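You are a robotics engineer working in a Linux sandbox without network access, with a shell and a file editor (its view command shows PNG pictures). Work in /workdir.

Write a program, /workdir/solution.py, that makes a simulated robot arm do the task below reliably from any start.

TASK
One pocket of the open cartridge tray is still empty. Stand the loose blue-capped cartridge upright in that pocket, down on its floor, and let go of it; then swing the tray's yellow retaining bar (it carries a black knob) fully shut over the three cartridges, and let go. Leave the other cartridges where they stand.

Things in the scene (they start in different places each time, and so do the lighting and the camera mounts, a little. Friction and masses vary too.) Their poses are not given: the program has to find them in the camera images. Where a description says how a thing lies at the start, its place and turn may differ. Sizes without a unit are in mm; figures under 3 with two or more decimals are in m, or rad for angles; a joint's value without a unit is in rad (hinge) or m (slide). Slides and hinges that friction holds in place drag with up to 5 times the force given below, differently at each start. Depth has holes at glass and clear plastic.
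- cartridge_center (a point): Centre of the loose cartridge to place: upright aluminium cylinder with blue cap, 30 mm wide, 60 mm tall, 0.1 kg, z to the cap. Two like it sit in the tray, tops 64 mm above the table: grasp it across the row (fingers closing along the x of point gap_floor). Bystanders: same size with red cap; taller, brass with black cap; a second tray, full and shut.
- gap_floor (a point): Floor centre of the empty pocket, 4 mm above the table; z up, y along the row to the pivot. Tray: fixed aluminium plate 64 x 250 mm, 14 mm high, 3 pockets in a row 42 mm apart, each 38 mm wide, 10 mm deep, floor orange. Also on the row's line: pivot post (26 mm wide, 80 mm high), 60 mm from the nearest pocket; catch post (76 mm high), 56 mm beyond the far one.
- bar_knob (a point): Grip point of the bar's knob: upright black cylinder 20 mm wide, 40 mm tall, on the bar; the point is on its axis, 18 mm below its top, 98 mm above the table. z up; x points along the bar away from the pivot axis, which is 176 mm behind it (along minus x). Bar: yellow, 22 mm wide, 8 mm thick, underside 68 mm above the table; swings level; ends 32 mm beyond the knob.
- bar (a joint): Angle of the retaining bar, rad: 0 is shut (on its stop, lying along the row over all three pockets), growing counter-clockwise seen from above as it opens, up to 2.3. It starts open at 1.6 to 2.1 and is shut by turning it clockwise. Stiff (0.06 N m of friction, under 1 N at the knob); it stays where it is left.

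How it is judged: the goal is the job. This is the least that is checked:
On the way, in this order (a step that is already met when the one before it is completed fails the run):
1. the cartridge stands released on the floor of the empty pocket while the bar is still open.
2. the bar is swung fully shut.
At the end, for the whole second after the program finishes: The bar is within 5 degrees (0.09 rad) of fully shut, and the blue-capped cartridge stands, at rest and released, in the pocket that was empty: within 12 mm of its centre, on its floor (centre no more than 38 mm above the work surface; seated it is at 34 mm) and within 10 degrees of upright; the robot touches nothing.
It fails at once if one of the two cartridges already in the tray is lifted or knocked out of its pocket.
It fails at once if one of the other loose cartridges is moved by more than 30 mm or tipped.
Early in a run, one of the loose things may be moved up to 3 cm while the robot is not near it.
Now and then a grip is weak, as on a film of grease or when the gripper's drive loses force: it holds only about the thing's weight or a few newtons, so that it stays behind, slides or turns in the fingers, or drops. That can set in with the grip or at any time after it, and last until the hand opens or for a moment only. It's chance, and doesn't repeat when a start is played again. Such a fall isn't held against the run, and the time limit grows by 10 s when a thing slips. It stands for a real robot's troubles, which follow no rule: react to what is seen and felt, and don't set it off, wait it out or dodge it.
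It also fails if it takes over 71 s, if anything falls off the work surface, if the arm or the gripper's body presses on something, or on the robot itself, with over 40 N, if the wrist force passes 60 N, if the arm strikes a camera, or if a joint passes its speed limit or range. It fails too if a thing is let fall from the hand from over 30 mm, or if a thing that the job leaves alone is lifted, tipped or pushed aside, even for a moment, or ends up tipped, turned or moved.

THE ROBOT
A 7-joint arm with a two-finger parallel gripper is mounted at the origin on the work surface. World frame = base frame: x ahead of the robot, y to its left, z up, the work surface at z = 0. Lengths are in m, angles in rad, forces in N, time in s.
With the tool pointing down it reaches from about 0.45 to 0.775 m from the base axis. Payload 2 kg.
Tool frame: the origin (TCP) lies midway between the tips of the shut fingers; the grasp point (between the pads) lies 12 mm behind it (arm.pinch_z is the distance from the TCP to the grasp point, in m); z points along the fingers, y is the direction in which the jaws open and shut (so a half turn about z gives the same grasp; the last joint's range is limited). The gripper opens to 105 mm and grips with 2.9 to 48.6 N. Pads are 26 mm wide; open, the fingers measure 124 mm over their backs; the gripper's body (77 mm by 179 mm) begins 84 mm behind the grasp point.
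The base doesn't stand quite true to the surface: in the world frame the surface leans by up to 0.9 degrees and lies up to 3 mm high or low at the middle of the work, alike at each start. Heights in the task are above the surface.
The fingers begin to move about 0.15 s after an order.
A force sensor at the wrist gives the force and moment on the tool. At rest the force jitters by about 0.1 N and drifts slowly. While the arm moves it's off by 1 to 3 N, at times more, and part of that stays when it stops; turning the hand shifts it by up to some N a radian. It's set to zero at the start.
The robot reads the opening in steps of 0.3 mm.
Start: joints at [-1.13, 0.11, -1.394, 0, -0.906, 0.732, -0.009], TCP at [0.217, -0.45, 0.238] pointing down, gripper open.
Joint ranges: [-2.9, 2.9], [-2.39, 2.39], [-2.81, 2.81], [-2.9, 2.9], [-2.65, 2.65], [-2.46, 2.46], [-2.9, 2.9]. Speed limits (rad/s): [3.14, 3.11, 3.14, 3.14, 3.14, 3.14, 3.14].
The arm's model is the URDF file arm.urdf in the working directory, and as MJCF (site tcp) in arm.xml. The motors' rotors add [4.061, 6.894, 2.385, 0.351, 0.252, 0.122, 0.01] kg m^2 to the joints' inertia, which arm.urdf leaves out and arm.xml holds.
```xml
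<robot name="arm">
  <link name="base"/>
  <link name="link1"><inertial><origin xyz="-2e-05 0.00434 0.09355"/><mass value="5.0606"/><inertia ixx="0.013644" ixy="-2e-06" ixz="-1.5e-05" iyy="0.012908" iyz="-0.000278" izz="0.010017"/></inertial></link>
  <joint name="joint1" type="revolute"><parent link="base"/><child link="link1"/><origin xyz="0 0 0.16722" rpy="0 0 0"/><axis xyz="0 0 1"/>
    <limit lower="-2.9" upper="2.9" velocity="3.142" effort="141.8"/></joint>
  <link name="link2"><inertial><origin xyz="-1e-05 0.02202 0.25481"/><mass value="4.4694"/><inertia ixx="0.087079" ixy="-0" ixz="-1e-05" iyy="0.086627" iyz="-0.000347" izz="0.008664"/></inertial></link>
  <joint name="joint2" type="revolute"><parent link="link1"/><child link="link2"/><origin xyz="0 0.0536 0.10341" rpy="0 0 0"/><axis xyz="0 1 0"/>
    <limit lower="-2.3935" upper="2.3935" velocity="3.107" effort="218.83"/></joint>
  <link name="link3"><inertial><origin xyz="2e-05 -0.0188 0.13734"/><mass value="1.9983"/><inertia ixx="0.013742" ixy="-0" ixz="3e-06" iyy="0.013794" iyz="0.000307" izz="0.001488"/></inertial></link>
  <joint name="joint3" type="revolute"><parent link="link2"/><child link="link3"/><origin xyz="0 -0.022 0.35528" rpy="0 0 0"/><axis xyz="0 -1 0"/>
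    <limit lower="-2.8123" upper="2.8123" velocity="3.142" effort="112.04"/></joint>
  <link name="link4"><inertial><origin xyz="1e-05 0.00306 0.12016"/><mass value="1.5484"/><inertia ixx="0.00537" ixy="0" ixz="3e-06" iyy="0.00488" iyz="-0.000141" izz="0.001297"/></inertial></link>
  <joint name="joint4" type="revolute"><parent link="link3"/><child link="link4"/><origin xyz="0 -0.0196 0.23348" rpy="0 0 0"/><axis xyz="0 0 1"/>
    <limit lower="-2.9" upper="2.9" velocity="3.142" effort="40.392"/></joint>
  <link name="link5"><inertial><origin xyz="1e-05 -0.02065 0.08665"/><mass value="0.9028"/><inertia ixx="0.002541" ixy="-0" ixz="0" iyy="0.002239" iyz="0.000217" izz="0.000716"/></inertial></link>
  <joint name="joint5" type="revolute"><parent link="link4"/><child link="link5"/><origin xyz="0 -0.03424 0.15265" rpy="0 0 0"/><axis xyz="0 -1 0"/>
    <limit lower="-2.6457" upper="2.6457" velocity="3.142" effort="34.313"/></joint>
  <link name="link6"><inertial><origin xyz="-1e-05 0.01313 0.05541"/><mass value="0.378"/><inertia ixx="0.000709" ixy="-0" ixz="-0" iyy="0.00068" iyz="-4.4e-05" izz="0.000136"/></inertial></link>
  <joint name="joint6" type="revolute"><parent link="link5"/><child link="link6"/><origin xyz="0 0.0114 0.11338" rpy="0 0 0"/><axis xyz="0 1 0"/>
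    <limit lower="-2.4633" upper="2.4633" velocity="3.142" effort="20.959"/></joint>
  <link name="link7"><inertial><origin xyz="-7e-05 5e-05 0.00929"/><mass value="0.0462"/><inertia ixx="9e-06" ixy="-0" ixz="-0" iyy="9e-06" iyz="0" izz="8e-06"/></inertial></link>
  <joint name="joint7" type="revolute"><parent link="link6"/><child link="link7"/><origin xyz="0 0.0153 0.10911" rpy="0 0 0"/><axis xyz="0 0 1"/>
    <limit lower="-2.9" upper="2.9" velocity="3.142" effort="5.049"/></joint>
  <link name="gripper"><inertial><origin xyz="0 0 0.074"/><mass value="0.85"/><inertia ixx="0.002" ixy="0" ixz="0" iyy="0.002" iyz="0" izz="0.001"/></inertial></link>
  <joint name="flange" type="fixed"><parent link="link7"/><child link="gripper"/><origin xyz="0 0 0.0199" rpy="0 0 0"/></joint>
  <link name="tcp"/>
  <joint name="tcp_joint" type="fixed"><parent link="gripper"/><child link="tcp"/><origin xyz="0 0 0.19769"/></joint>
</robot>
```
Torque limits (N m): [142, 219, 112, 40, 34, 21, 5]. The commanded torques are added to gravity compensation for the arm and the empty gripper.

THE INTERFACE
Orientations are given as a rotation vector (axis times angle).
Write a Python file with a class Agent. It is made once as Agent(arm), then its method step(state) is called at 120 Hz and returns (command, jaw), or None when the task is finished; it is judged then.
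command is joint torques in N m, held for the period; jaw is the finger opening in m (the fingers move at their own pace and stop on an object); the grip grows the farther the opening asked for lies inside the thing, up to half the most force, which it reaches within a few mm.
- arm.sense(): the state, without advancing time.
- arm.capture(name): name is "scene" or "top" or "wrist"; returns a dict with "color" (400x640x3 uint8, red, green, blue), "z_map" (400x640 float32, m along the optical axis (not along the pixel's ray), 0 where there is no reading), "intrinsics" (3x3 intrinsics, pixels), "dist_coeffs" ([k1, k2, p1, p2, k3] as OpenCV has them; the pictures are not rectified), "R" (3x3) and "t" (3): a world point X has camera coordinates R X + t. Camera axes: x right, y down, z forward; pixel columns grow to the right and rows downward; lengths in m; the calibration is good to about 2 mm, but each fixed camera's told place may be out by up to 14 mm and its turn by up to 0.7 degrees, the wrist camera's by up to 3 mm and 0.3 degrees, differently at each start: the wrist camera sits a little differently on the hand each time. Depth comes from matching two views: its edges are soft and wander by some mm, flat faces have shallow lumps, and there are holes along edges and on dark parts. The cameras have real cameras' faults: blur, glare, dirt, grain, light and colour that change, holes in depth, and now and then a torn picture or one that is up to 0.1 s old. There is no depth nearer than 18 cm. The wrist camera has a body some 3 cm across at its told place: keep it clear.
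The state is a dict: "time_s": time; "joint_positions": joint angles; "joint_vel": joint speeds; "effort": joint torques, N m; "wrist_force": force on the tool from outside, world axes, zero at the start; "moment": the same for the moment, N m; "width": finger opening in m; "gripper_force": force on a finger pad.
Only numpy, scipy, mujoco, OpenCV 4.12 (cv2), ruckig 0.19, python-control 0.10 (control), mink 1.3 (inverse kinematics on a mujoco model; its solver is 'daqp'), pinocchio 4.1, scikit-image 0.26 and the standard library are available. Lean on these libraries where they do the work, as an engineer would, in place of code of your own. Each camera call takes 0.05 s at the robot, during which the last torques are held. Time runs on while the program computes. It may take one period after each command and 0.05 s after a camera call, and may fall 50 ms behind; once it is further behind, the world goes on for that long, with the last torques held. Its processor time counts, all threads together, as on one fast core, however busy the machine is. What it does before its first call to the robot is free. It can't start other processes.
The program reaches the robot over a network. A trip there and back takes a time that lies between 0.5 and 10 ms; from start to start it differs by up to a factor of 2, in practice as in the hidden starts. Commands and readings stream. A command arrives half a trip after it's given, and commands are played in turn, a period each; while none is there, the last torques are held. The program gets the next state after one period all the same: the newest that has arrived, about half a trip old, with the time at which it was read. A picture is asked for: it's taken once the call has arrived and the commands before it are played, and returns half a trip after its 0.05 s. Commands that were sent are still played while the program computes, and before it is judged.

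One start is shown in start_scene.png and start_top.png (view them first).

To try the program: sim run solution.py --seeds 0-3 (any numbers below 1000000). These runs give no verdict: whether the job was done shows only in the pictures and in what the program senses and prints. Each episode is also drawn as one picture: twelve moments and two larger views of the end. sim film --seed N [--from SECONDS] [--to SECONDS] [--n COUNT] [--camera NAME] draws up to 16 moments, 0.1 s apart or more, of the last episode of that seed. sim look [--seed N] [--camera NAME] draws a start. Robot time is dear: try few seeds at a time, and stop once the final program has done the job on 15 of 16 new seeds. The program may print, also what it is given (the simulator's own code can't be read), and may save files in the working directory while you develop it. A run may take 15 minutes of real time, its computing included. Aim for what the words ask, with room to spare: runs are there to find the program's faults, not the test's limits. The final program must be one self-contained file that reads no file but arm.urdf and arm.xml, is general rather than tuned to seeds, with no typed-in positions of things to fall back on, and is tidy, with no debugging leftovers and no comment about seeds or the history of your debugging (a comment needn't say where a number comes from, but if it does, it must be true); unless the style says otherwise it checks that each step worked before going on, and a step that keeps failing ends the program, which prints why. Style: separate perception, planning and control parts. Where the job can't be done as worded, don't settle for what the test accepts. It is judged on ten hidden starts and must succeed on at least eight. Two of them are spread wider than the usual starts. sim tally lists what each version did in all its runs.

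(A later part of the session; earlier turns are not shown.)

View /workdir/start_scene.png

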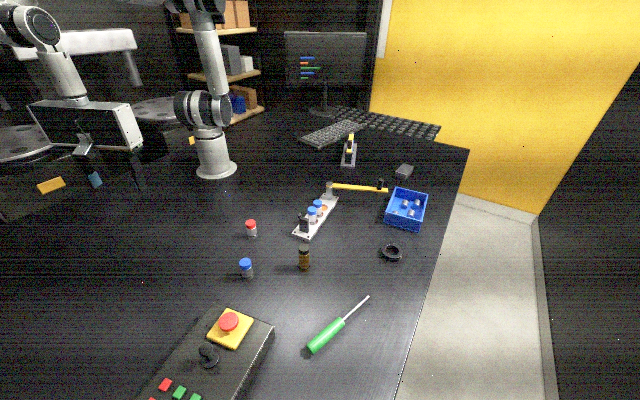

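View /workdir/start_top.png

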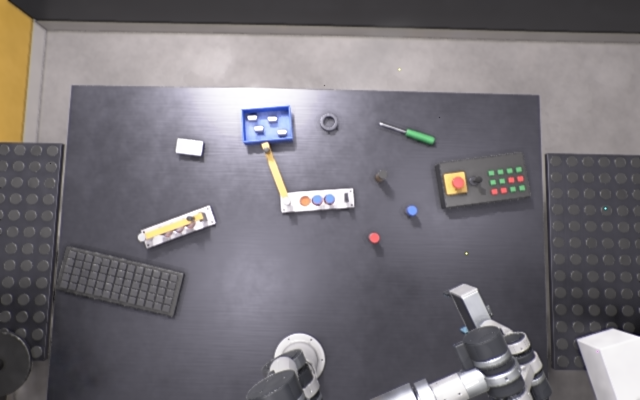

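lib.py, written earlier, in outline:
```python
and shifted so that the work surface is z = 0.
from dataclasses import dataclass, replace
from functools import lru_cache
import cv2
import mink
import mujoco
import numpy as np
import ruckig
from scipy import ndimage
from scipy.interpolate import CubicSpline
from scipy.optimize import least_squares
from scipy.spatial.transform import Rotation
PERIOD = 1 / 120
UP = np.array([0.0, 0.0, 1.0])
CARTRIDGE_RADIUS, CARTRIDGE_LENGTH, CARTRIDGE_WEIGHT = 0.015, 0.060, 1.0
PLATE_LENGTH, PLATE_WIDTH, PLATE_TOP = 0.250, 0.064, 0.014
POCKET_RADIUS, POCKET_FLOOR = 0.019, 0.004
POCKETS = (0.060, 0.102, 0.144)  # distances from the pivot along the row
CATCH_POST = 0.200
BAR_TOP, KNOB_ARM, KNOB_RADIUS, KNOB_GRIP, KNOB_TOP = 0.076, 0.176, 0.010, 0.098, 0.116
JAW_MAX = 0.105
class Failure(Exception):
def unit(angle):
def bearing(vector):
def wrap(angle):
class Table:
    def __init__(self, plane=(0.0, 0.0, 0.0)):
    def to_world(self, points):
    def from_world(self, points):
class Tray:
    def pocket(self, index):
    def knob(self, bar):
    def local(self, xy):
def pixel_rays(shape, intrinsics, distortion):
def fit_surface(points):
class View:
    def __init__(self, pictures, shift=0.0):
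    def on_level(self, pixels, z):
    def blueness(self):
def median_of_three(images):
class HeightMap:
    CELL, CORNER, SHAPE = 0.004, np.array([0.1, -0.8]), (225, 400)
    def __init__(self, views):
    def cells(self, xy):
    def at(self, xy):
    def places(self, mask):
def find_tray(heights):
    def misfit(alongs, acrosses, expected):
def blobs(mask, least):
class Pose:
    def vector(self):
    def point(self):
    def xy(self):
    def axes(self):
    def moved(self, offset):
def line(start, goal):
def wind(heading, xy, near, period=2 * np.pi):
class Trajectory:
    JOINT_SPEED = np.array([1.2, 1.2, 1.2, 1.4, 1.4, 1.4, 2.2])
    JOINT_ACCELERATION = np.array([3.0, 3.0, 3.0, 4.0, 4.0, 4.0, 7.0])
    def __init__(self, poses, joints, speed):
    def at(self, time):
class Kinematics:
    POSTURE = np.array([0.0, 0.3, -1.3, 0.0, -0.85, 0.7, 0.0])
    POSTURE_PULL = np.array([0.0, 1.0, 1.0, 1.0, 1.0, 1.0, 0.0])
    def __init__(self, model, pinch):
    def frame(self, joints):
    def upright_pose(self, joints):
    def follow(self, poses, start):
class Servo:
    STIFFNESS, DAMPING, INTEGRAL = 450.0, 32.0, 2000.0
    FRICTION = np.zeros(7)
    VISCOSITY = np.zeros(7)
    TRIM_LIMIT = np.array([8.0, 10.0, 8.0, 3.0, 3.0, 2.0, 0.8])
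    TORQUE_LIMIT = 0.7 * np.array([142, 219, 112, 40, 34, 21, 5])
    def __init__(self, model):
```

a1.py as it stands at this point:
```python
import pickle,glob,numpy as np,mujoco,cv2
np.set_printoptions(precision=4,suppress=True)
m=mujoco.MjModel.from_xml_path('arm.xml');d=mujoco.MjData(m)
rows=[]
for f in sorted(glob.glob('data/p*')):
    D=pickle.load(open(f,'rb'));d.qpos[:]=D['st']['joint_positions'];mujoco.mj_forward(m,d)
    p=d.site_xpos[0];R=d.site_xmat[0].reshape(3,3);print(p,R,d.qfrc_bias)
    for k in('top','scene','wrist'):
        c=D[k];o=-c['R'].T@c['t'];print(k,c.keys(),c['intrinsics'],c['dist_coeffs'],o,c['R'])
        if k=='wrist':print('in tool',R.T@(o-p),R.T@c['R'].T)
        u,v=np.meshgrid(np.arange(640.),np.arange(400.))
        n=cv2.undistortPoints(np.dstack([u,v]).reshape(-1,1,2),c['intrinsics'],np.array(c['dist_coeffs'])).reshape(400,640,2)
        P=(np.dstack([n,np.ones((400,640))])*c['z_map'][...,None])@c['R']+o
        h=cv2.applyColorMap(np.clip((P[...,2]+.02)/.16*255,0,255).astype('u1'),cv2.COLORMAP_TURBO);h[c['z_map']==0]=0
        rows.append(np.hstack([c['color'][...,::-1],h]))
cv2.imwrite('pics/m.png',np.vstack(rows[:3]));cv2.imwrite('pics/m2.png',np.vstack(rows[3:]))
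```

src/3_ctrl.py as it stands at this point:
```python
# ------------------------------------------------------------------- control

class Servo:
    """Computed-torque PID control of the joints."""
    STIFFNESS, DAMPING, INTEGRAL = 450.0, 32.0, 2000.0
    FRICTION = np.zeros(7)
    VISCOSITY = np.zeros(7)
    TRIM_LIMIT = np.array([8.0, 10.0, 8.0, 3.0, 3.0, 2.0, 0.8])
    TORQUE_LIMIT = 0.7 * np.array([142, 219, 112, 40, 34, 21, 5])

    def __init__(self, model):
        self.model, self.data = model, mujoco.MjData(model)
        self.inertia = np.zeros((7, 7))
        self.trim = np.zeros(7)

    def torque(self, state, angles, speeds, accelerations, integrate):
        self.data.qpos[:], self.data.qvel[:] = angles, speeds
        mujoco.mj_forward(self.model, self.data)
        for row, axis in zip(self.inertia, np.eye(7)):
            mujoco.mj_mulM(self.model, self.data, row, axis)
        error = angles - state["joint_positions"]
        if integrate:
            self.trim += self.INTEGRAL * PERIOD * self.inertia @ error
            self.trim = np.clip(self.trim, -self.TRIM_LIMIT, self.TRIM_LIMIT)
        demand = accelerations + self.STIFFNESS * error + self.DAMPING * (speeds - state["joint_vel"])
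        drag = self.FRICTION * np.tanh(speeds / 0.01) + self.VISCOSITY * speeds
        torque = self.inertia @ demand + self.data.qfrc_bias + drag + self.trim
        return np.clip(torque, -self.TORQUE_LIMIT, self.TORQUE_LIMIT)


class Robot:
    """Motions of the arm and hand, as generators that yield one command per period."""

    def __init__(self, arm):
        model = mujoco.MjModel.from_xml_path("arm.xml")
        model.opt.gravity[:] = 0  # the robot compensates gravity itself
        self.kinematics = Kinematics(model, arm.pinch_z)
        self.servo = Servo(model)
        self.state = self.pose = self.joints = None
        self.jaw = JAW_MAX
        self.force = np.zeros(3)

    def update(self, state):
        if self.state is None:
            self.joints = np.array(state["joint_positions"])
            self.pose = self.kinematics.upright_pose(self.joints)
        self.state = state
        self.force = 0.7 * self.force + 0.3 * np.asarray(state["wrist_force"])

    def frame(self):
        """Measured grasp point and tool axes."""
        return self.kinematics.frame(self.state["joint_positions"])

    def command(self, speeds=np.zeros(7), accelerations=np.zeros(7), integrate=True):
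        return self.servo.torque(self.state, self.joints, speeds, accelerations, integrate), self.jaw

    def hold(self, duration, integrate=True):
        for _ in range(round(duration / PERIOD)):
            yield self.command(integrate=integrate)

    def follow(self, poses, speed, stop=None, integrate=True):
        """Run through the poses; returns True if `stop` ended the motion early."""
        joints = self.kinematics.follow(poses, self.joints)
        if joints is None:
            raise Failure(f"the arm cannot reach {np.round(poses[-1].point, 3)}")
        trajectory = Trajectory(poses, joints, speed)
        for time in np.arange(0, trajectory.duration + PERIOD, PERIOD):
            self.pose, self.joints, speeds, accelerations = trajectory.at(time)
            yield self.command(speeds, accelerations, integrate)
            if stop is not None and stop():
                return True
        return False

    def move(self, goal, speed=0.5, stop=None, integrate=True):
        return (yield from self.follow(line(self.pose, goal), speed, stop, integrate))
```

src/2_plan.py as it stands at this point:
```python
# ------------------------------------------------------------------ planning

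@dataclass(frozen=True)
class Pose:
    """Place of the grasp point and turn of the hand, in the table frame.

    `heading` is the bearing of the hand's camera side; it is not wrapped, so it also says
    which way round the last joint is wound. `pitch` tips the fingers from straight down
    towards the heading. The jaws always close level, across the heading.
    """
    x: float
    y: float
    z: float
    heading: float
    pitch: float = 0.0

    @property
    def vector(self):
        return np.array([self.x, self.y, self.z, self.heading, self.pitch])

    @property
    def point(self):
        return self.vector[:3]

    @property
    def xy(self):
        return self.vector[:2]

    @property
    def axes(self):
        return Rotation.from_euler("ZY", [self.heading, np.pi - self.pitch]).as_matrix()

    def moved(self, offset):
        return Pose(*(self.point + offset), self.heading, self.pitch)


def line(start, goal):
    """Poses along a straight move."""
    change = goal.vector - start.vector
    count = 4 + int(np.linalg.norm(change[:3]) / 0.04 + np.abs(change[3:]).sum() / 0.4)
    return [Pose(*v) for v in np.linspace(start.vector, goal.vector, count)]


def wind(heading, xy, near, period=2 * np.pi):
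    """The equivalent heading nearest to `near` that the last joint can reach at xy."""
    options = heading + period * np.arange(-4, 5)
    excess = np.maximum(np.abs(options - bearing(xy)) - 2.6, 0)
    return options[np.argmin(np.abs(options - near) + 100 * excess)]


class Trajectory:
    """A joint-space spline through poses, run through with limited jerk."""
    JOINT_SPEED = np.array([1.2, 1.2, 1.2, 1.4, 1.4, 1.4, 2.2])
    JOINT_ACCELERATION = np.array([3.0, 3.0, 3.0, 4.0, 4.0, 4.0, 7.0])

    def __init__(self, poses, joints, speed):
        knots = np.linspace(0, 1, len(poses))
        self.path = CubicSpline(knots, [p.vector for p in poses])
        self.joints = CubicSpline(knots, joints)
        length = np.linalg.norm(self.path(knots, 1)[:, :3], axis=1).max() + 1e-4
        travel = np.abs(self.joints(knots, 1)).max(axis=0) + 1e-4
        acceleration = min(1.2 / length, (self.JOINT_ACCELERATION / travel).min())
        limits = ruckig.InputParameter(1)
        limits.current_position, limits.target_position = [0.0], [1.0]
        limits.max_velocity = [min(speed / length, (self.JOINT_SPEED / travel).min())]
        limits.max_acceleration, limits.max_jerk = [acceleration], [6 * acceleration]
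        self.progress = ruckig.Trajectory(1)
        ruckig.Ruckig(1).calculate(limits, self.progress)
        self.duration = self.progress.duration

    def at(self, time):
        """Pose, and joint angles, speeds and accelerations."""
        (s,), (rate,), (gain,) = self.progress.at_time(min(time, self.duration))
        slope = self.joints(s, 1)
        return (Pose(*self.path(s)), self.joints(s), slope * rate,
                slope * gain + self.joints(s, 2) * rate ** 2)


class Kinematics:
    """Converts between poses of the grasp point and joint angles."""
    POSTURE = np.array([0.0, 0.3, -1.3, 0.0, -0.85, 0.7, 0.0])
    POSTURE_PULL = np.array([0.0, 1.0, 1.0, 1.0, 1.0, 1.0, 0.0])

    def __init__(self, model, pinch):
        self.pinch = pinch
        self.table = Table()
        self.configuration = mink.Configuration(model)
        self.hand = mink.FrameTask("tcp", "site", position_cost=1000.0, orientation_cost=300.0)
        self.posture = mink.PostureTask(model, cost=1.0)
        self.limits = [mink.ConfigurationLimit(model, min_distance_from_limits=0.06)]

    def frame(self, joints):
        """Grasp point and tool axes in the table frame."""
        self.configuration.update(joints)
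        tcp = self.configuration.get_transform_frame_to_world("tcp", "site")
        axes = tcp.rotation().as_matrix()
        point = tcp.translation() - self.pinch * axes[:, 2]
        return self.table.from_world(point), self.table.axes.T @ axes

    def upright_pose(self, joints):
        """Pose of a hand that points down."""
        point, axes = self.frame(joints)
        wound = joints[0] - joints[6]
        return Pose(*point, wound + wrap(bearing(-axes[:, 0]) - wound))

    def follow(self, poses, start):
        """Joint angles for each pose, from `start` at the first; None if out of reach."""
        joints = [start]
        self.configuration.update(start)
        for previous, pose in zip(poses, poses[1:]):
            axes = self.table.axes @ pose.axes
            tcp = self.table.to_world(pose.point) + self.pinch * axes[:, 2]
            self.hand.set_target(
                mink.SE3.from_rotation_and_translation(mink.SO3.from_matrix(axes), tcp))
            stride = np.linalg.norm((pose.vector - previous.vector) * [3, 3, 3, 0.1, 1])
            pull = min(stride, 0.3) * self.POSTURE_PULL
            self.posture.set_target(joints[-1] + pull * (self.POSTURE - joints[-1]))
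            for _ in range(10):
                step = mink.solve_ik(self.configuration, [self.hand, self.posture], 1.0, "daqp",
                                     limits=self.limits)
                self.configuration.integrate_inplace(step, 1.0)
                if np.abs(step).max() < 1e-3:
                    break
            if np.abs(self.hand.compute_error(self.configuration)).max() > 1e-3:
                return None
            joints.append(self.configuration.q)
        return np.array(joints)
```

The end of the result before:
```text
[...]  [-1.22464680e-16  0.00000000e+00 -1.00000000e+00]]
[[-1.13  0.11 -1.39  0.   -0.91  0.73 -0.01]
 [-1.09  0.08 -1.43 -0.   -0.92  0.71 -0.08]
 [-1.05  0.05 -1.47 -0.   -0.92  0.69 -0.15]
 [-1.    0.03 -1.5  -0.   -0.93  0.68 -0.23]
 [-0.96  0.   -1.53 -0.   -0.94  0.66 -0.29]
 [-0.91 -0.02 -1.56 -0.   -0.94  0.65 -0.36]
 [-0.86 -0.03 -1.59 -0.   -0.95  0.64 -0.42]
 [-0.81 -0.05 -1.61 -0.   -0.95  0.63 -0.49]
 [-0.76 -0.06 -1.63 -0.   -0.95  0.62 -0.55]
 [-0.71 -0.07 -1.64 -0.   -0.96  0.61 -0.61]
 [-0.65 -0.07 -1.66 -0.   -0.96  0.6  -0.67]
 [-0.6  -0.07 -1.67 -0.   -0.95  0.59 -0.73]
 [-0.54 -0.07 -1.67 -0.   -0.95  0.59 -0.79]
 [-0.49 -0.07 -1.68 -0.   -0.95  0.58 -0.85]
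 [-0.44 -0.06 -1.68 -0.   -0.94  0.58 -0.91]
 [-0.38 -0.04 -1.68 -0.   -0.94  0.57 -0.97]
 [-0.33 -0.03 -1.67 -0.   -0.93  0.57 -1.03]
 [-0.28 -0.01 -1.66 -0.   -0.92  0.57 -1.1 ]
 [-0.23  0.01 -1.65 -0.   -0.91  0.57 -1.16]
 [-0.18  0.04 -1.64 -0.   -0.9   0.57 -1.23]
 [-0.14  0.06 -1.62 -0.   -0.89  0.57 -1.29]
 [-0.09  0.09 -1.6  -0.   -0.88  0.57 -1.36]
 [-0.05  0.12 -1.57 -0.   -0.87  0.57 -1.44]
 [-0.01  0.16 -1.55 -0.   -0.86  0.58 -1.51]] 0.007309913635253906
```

```bash
cd /workdir; time sim run dev.py --seeds 3; python3 -c "import matplotlib; print('mpl')"
```

```text
seed 3: ran (18.87 s, 0.16 s of it while the program computed)
  peaks (forces smoothed over 0.04 s; joint_speed as a share of its limit): {'wrist_N': 13.21, 'joint_speed': 0.79}
  printed:
    DBG tray misfit 0.54481465 676
    Tray(pivot=array([0.478, 0.026]), direction=np.float64(-1.3264502315156896), gap=1, bar=np.float64(1.9547687622336491)) 1.1583
    [ 0.57981189 -0.2854579 ]
    [ 0.59898211 -0.28430971]
    Pose(x=np.float64(0.598982108631523), y=np.float64(-0.28430971223198015), z=np.float64(0.04545334249612204), heading=np.float64(-1.3264502315156896), pitch=np.float64(0.0)) [ 0.5984824  -0.28565155  0.04619488]
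    saved data/r_3075_1920.pkl
seed 3 drawn, picture: /workdir/pics/film_3_3.png
1 run
mpl

real	0m27.188s
user	0m0.020s
sys	0m0.012s
```

```bash
cd /workdir; cat > show.py <<'E'
import sys,pickle,numpy as np,cv2,matplotlib;matplotlib.use('Agg');import matplotlib.pyplot as plt
from lib import *
pics,log=pickle.load(open(sys.argv[1],'rb'))
K=Kinematics(mujoco.MjModel.from_xml_path('arm.xml'),.0115)
g=lambda k:np.array([l[0][k] for l in log]);t=g('time_s');q=g('joint_positions');qr=np.array([l[1] for l in log])
f,a=plt.subplots(7,1,figsize=(16,15),sharex=True)
a[0].plot(t,(qr-q)*1e3);a[0].legend('1234567');a[1].plot(t,[1e3*(K.frame(x)[0]-K.frame(y)[0]) for x,y in zip(q,qr)]);a[2].plot(t,g('joint_vel'));a[3].plot(t,[l[3] for l in log]);a[4].plot(t,g('wrist_force'));a[5].plot(t,g('width')*1e3,t,g('gripper_force'));a[6].plot(t,[l[4][2] for l in log])
for x,n in zip(a,'qerr perr vel trim force grip z'.split()):x.grid();x.set_ylabel(n)
plt.tight_layout();plt.savefig('pics/plot.png',dpi=90)
I=[]
for i in range(0,len(pics),3):
    if pics[i][0]!='wrist':continue
    v=View([p[2] for p in pics[i:i+3]]);print(pics[i][1]['time_s'],v.plane,v.plane@[*v.eye[:2],1])
    h=cv2.applyColorMap(np.clip((v.points[...,2]+.01)/.13*255,0,255).astype('u1'),cv2.COLORMAP_TURBO);h[~v.valid]=0
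    I.append(np.hstack([v.color[:330,80:560,::-1].astype('u1'),h[:330,80:560]]))
if len(I)%2:I.append(I[0]*0)
cv2.imwrite('pics/m.png',np.vstack([np.hstack(I[i:i+2]) for i in range(0,len(I),2)]))
E
python3 show.py data/r_3075_1920.pkl
```

View /workdir/pics/m.png

View /workdir/pics/plot.png

```text
3.4583 [ 0.00238991  0.00835948 -0.00163827] -0.0010307617848869298
5.3833 [ 0.00246703  0.0121035  -0.00148582] 0.001632908594132494
7.3417 [ 0.00733634  0.01196853 -0.00386675] -0.0010010297130918478
9.0667 [ 0.00739469  0.0120037  -0.00369544] -0.0027605700764493073
11.4833 [ 0.0073461   0.0117367  -0.00371285] -0.003652992434834254
12.6417 [ 0.00726835  0.01165769 -0.00369926] -0.0036588131473212953
14.2917 [ 0.00736483  0.01216497 -0.00354123] -0.0036356691840042773
```

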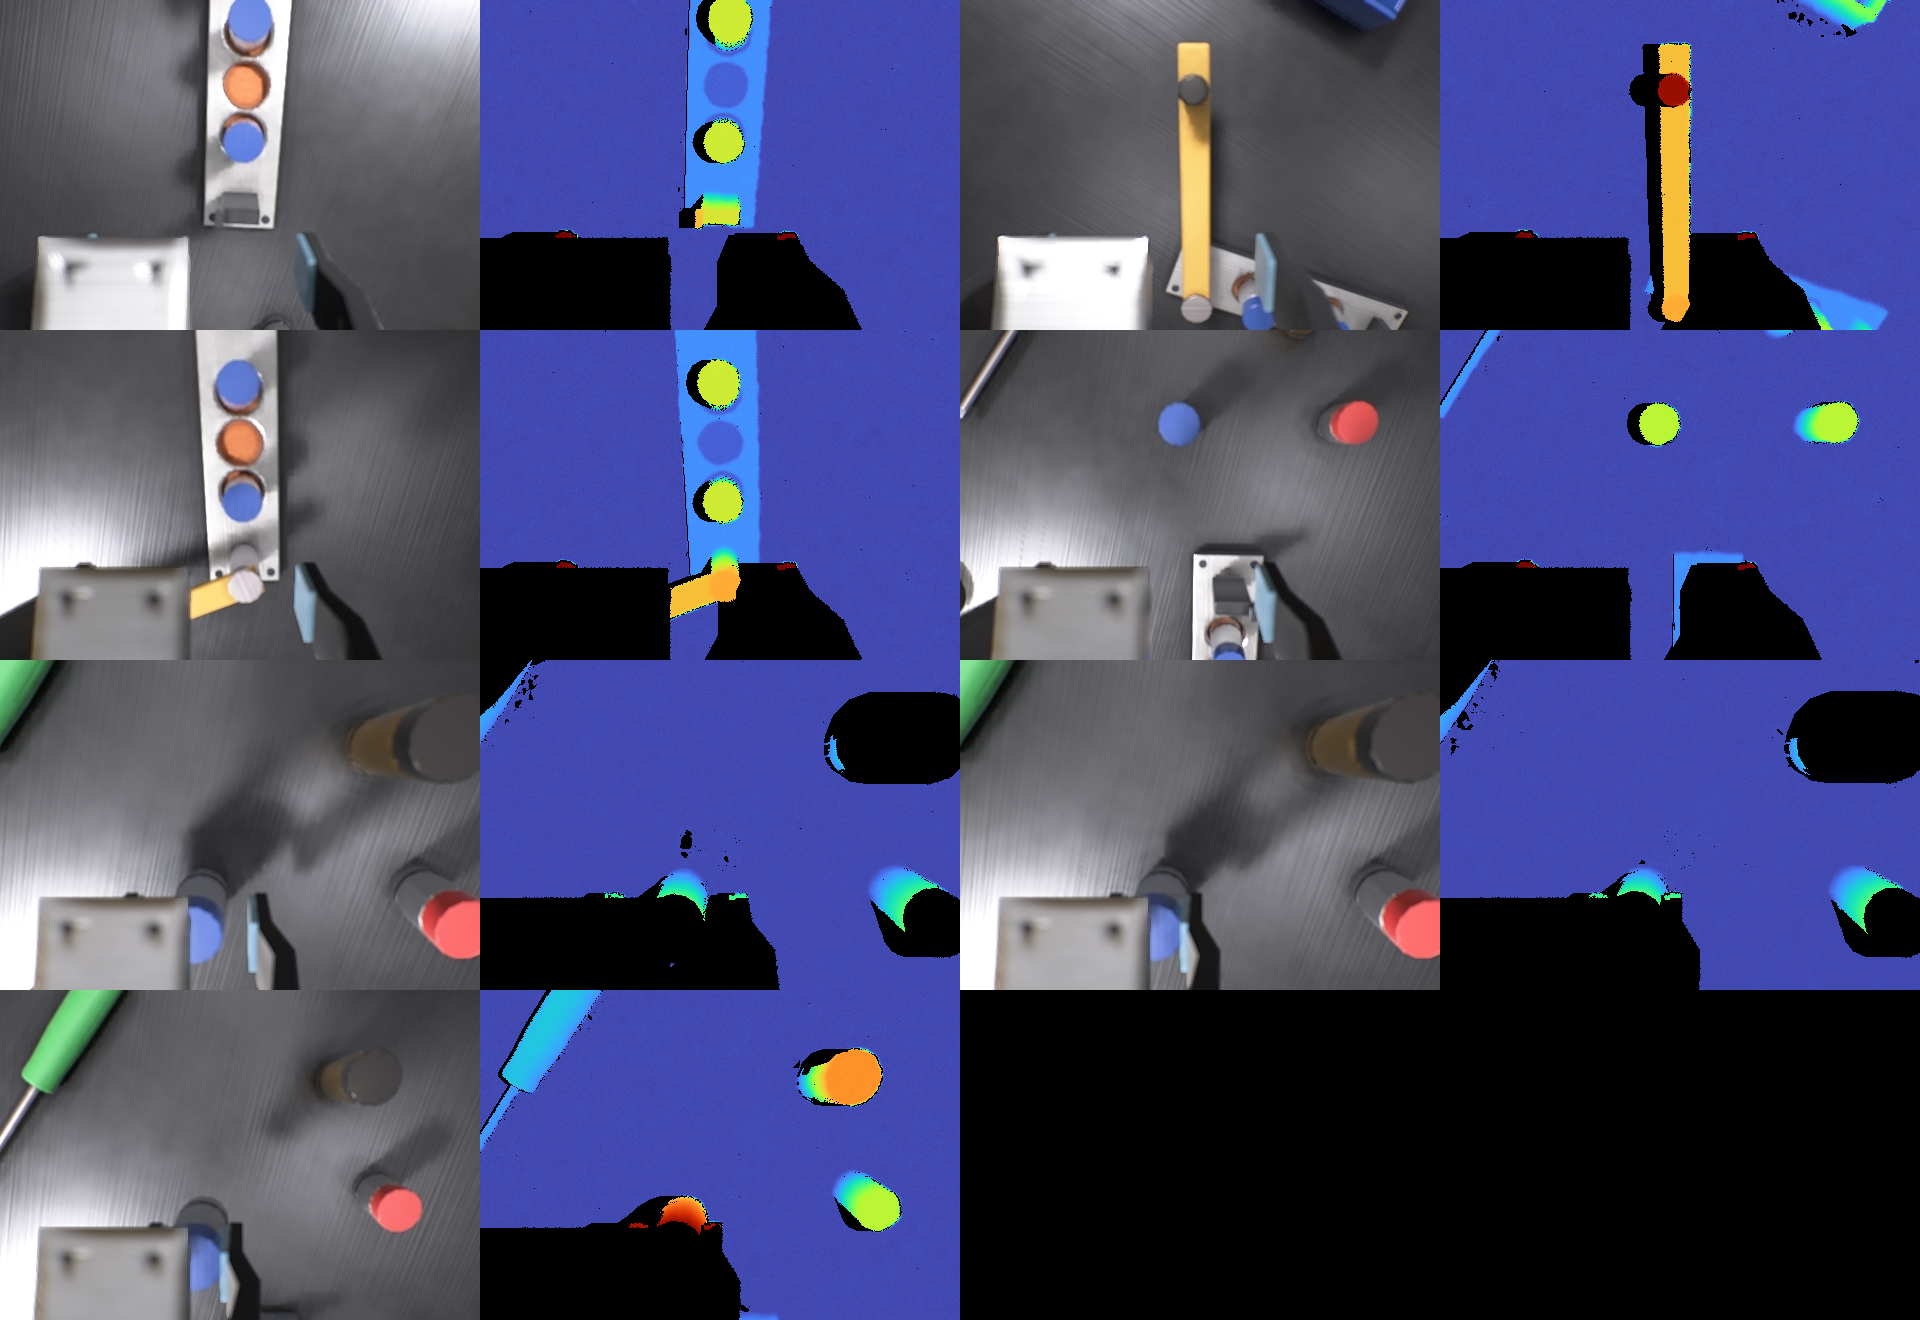

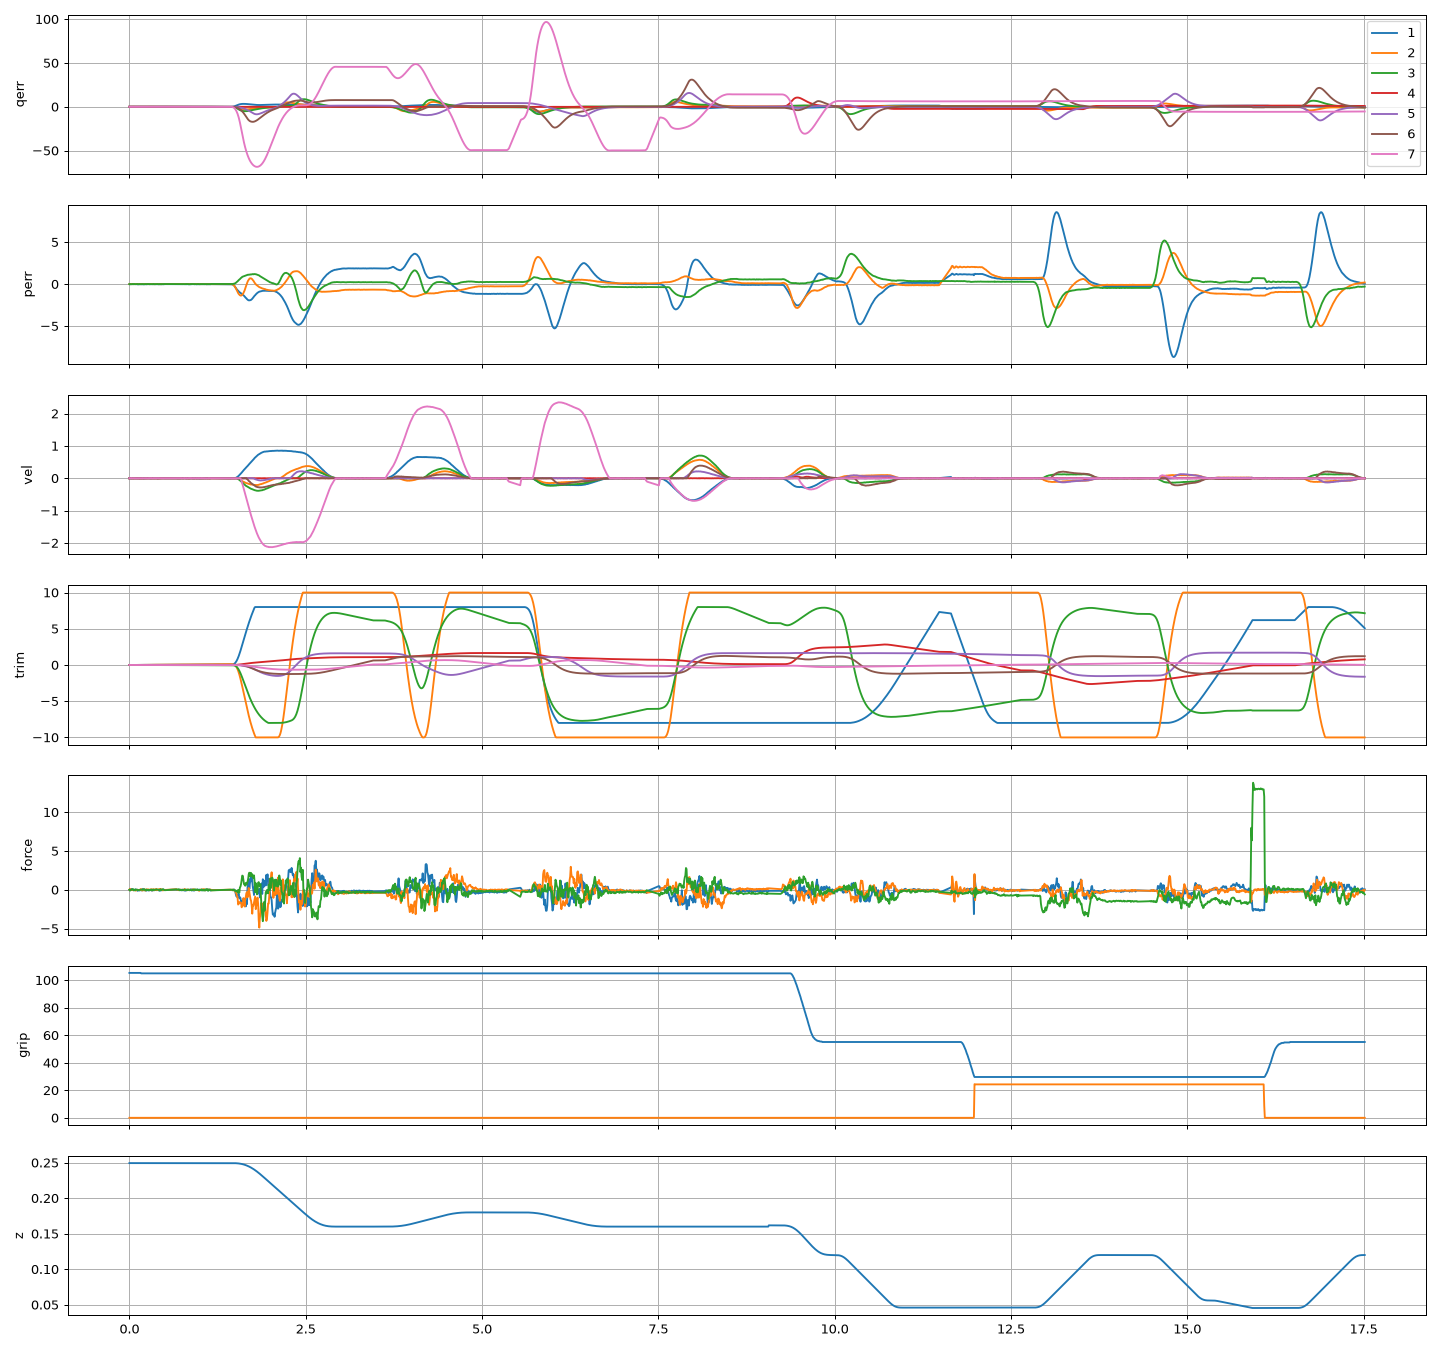

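```bash
cd /workdir; cat > ident.py <<'E'
import sys,pickle,numpy as np,matplotlib;matplotlib.use('Agg');import matplotlib.pyplot as plt
from scipy.signal import savgol_filter as sg
import mujoco
np.set_printoptions(precision=3,suppress=True,linewidth=150)
m=mujoco.MjModel.from_xml_path('arm.xml');m.opt.gravity[:]=0;d=mujoco.MjData(m)
f,a=plt.subplots(2,4,figsize=(18,9));a=a.ravel()
for fn in sys.argv[1:]:
    pics,log=pickle.load(open(fn,'rb'))
    g=lambda k:np.array([l[0][k] for l in log]);t=g('time_s');q=g('joint_positions');v=g('joint_vel');u=np.array([l[2][0] for l in log]);e=g('effort')
    acc=sg(v,9,2,deriv=1,delta=1/120,axis=0);T=[];G=[]
    for i in range(len(t)):
        d.qpos[:]=q[i];d.qvel[:]=v[i];d.qacc[:]=acc[i];m.opt.gravity[2]=0;mujoco.mj_inverse(m,d);T.append(d.qfrc_inverse.copy())
        m.opt.gravity[2]=-9.81;d.qvel[:]=0;mujoco.mj_forward(m,d);G.append(d.qfrc_bias.copy())
    print('lag',np.array([np.std(np.diff(e-G-np.roll(u,k,0),axis=0)[:,1]) for k in range(6)]),np.array([np.std((e-G-np.roll(u,k,0))[:,1]) for k in range(6)]))
    vq=np.gradient(q,axis=0)*120;print('vlag',np.array([np.median(abs(np.roll(vq,k,0)-v)[abs(acc)>1]) for k in range(-1,3)]))
    r=np.roll(u,2,0)-T;C=[]
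    for j in range(7):
        w=abs(v[:,j])>.02;a[j].plot(v[:,j],r[:,j],'.',ms=2)
        C.append(np.linalg.lstsq(np.c_[np.sign(v[w,j]),v[w,j],np.ones(w.sum())],r[w,j],rcond=None)[0])
    print(np.array(C).T)
plt.tight_layout();plt.savefig('pics/plot.png',dpi=80)
E
python3 ident.py data/r_3075_1920.pkl
```

View /workdir/pics/plot.png

```text
lag [1.471 0.308 1.495 1.237 1.288 1.293] [1.116 0.432 1.169 1.634 2.186 2.748]
vlag [0.015 0.003 0.015 0.029]
[[ 7.986 12.362  6.74   2.418  1.605  1.17   0.246]
 [ 7.826 10.773  6.135  4.202  0.683  0.574  0.224]
 [-0.193 -0.263  0.101 -0.029  0.019  0.001 -0.   ]]
```

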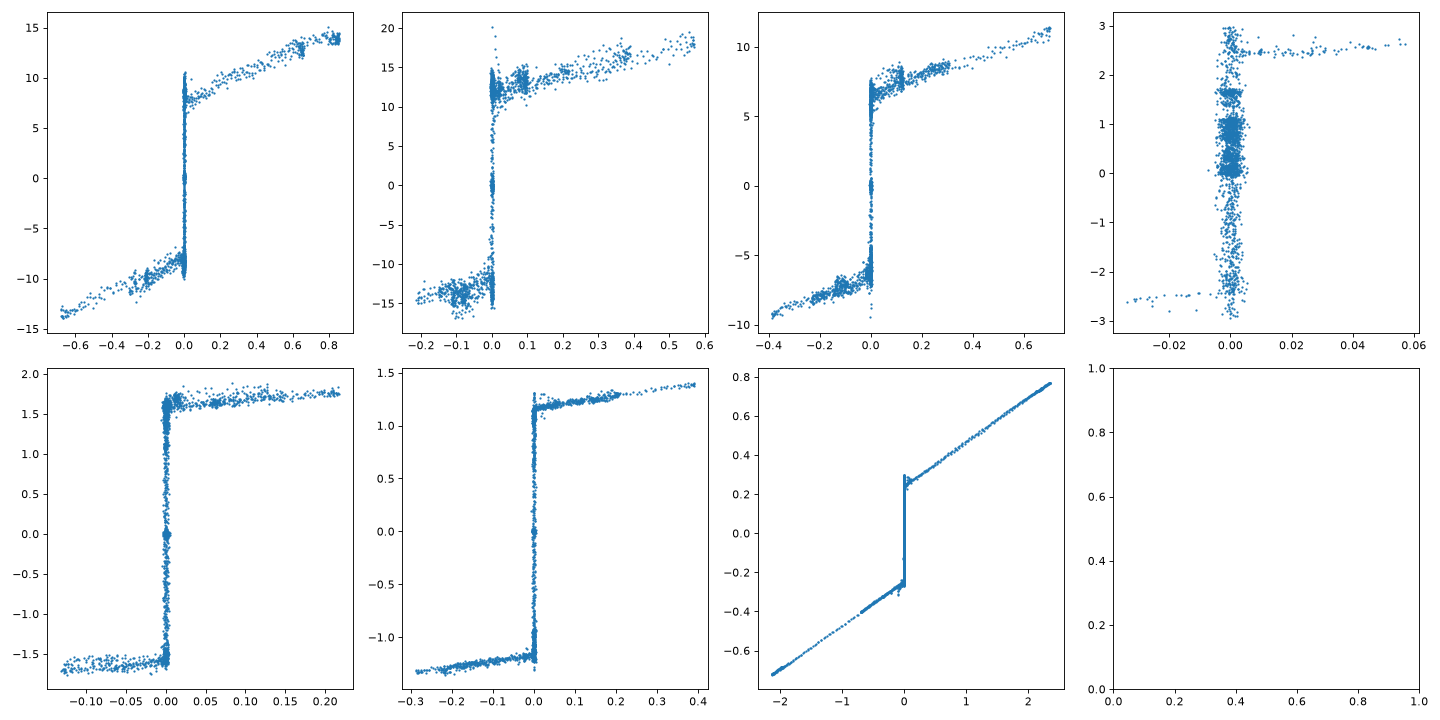

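```bash
cd /workdir; python3 - <<'E'
s=open('src/3_ctrl.py').read()
a=s.index('class Servo');b=s.index('class Robot')
s=s[:a]+'''class Servo:
    """Computed-torque control of the joints, with friction feed-forward that adapts."""
    STIFFNESS, DAMPING = 1000.0, 45.0
    ADAPTATION, CREEP, BLEND_SPEED = 3000.0, 8.0, 0.003
    FRICTION = np.array([8.0, 12.2, 6.7, 2.4, 1.6, 1.17, 0.25])
    VISCOSITY = np.array([7.8, 10.8, 6.1, 1.5, 0.7, 0.57, 0.22])
    TORQUE_LIMIT = 0.7 * np.array([142, 219, 112, 40, 34, 21, 5])

    def __init__(self, model):
        self.model, self.data = model, mujoco.MjData(model)
        self.inertia = np.zeros((7, 7))
        self.friction = self.FRICTION.copy()

    def torque(self, state, angles, speeds, accelerations):
        self.data.qpos[:], self.data.qvel[:] = angles, speeds
        mujoco.mj_forward(self.model, self.data)
        for row, axis in zip(self.inertia, np.eye(7)):
            mujoco.mj_mulM(self.model, self.data, row, axis)
        error = angles - state["joint_positions"]
        sliding = np.sign(speeds) * (np.abs(speeds) > 0.02)
        self.friction += self.ADAPTATION * PERIOD * sliding * (self.inertia @ error)
        self.friction = np.clip(self.friction, 0.4 * self.FRICTION, 1.8 * self.FRICTION)
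        # Friction is also met towards the target at rest, but only in part, or it would chatter.
        share = 0.7 + 0.3 * np.tanh(np.abs(speeds) / self.BLEND_SPEED)
        drag = share * self.friction * np.tanh((speeds + self.CREEP * error) / self.BLEND_SPEED)
        demand = accelerations + self.STIFFNESS * error + self.DAMPING * (speeds - state["joint_vel"])
        torque = self.inertia @ demand + self.data.qfrc_bias + drag + self.VISCOSITY * speeds
        return np.clip(torque, -self.TORQUE_LIMIT, self.TORQUE_LIMIT)


'''+s[b:]
s=s.replace(', integrate=True','').replace('integrate=integrate','').replace(', integrate)',')')
open('src/3_ctrl.py','w').write(s)
E
sed -i 's/1.4, 1.4, 1.4, 2.2\]/1.4, 1.4, 1.4, 1.9]/' src/2_plan.py
cat src/[0-3]*.py > lib.py; cat > ctest.py <<'E'
from lib import *
import sys
np.set_printoptions(precision=2,suppress=True,linewidth=150)
class A: pinch_z=.0115
def run(delay,sc):
    rng=np.random.default_rng(0)
    m=mujoco.MjModel.from_xml_path('arm.xml');m.opt.gravity[:]=0;m.opt.timestep=PERIOD/4;m.opt.noslip_iterations=5
    m.dof_frictionloss[:]=Servo.FRICTION*sc;m.dof_damping[:]=Servo.VISCOSITY*sc;d=mujoco.MjData(m);d.qpos[:]=[-1.13,.11,-1.394,0,-.906,.732,-.009]
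    r=Robot(A);Q=[np.zeros(7)]*delay
    st=lambda:dict(joint_positions=d.qpos+rng.normal(0,1e-5,7),joint_vel=d.qvel+rng.normal(0,.002,7),wrist_force=np.zeros(3))
    r.update(st());out=[]
    for g in [lambda:r.move(Pose(.5,0,.16,1.5)),lambda:r.move(Pose(.6,-.28,.12,-1.3)),lambda:r.move(Pose(.6,-.28,.046,-1.3),.1),lambda:r.move(Pose(.6,-.28,.1,-1.3),.1),lambda:r.move(Pose(.6,-.28,.08,-1.3),.02),lambda:r.hold(.3),lambda:r.hold(.5)]:
        E=[];V=[]
        for u,_ in g():
            E.append(np.linalg.norm(r.frame()[0]-r.pose.point));V.append(abs(d.qvel).max())
            Q.append(u);d.qfrc_applied[:]=Q.pop(0);mujoco.mj_step(m,d,4);r.update(st())
        out.append(max(E)*1e3)
    print(delay,np.round(sc,1),np.array(out),round(max(V),4))
for dl in (0,1,2):
    for sc in (.65,1,1.4,np.array([.8,1.2,.75,1.3,.8,1.25,1])): run(dl,sc)
E
python3 ctest.py
cat > a3.py <<'E'
import sys,pickle,matplotlib;matplotlib.use('Agg');import matplotlib.pyplot as plt
from lib import *
pics,log=pickle.load(open('data/r_3075_1920.pkl','rb'))
K=Kinematics(mujoco.MjModel.from_xml_path('arm.xml'),.0115)
V=[View([p[2] for p in pics[i:i+3]]) for i in range(0,len(pics),3)]
t=Tray(np.array([.478,.026]),-1.32645,1,1.95)
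f,a=plt.subplots(3,3,figsize=(19,14));a=a.ravel()
for k,i in enumerate((2,4)):
    v=V[i];P=v.points[v.valid];L=t.local(P[:,:2]);w=(abs(L[:,1])<.07)&(abs(L[:,0]-.1)<.15)
    a[k].scatter(*L[w].T,c=P[w,2],s=3,cmap='turbo',vmin=0,vmax=.085);a[k].axis('equal');a[k].grid()
    a[3+k].imshow(v.color[40:160,260:390].astype('u1'))
a[5].imshow(V[4].height[40:160,260:390],vmin=0,vmax=.018)
plt.colorbar(a[2].imshow(V[4].blueness()[40:160,260:390]))
v=V[8];K.table=Table(v.plane);p,R=K.frame(pics[24][1]['joint_positions']);T=(v.points[v.valid]-p)@R;T=T[(abs(T[:,:2]).max(1)<.04)&(T[:,2]<.08)]
a[6].scatter(T[:,1],T[:,0],c=T[:,2],s=4);a[7].scatter(T[:,0],T[:,2],c=T[:,1],s=4)
for x in a[6:8]:x.axis('equal');x.grid()
a[8].imshow(v.color[190:330,220:360].astype('u1'))
plt.tight_layout();plt.savefig('pics/plot.png',dpi=85)
E
python3 a3.py
```

View /workdir/pics/plot.png

```text
0 0.6 [0.41 0.15 0.19 0.19 0.14 0.12 0.12] 0.0
0 1 [0.09 0.1  0.15 0.15 0.11 0.07 0.07] 0.0
0 1.4 [0.38 0.22 0.22 0.13 0.11 0.03 0.04] 0.0
0 [0.8 1.2 0.8 1.3 0.8 1.2 1. ] [0.95 0.18 0.17 0.17 0.12 0.09 0.1 ] 0.0
1 0.6 [0.38 0.21 0.29 0.27 0.2  0.14 0.14] 0.0
1 1 [0.18 0.17 0.25 0.22 0.16 0.09 0.1 ] 0.0
1 1.4 [0.47 0.19 0.27 0.19 0.17 0.07 0.07] 0.0
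1 [0.8 1.2 0.8 1.3 0.8 1.2 1. ] [0.91 0.23 0.26 0.25 0.18 0.12 0.13] 0.0
2 0.6 [0.48 0.35 0.45 0.46 0.29 0.14 0.15] 0.0
2 1 [0.32 0.31 0.42 0.42 0.27 0.13 0.13] 0.0
2 1.4 [0.67 0.28 0.37 0.39 0.27 0.14 0.14] 0.0
2 [0.8 1.2 0.8 1.3 0.8 1.2 1. ] [1.13 0.36 0.42 0.43 0.28 0.15 0.15] 0.0
```

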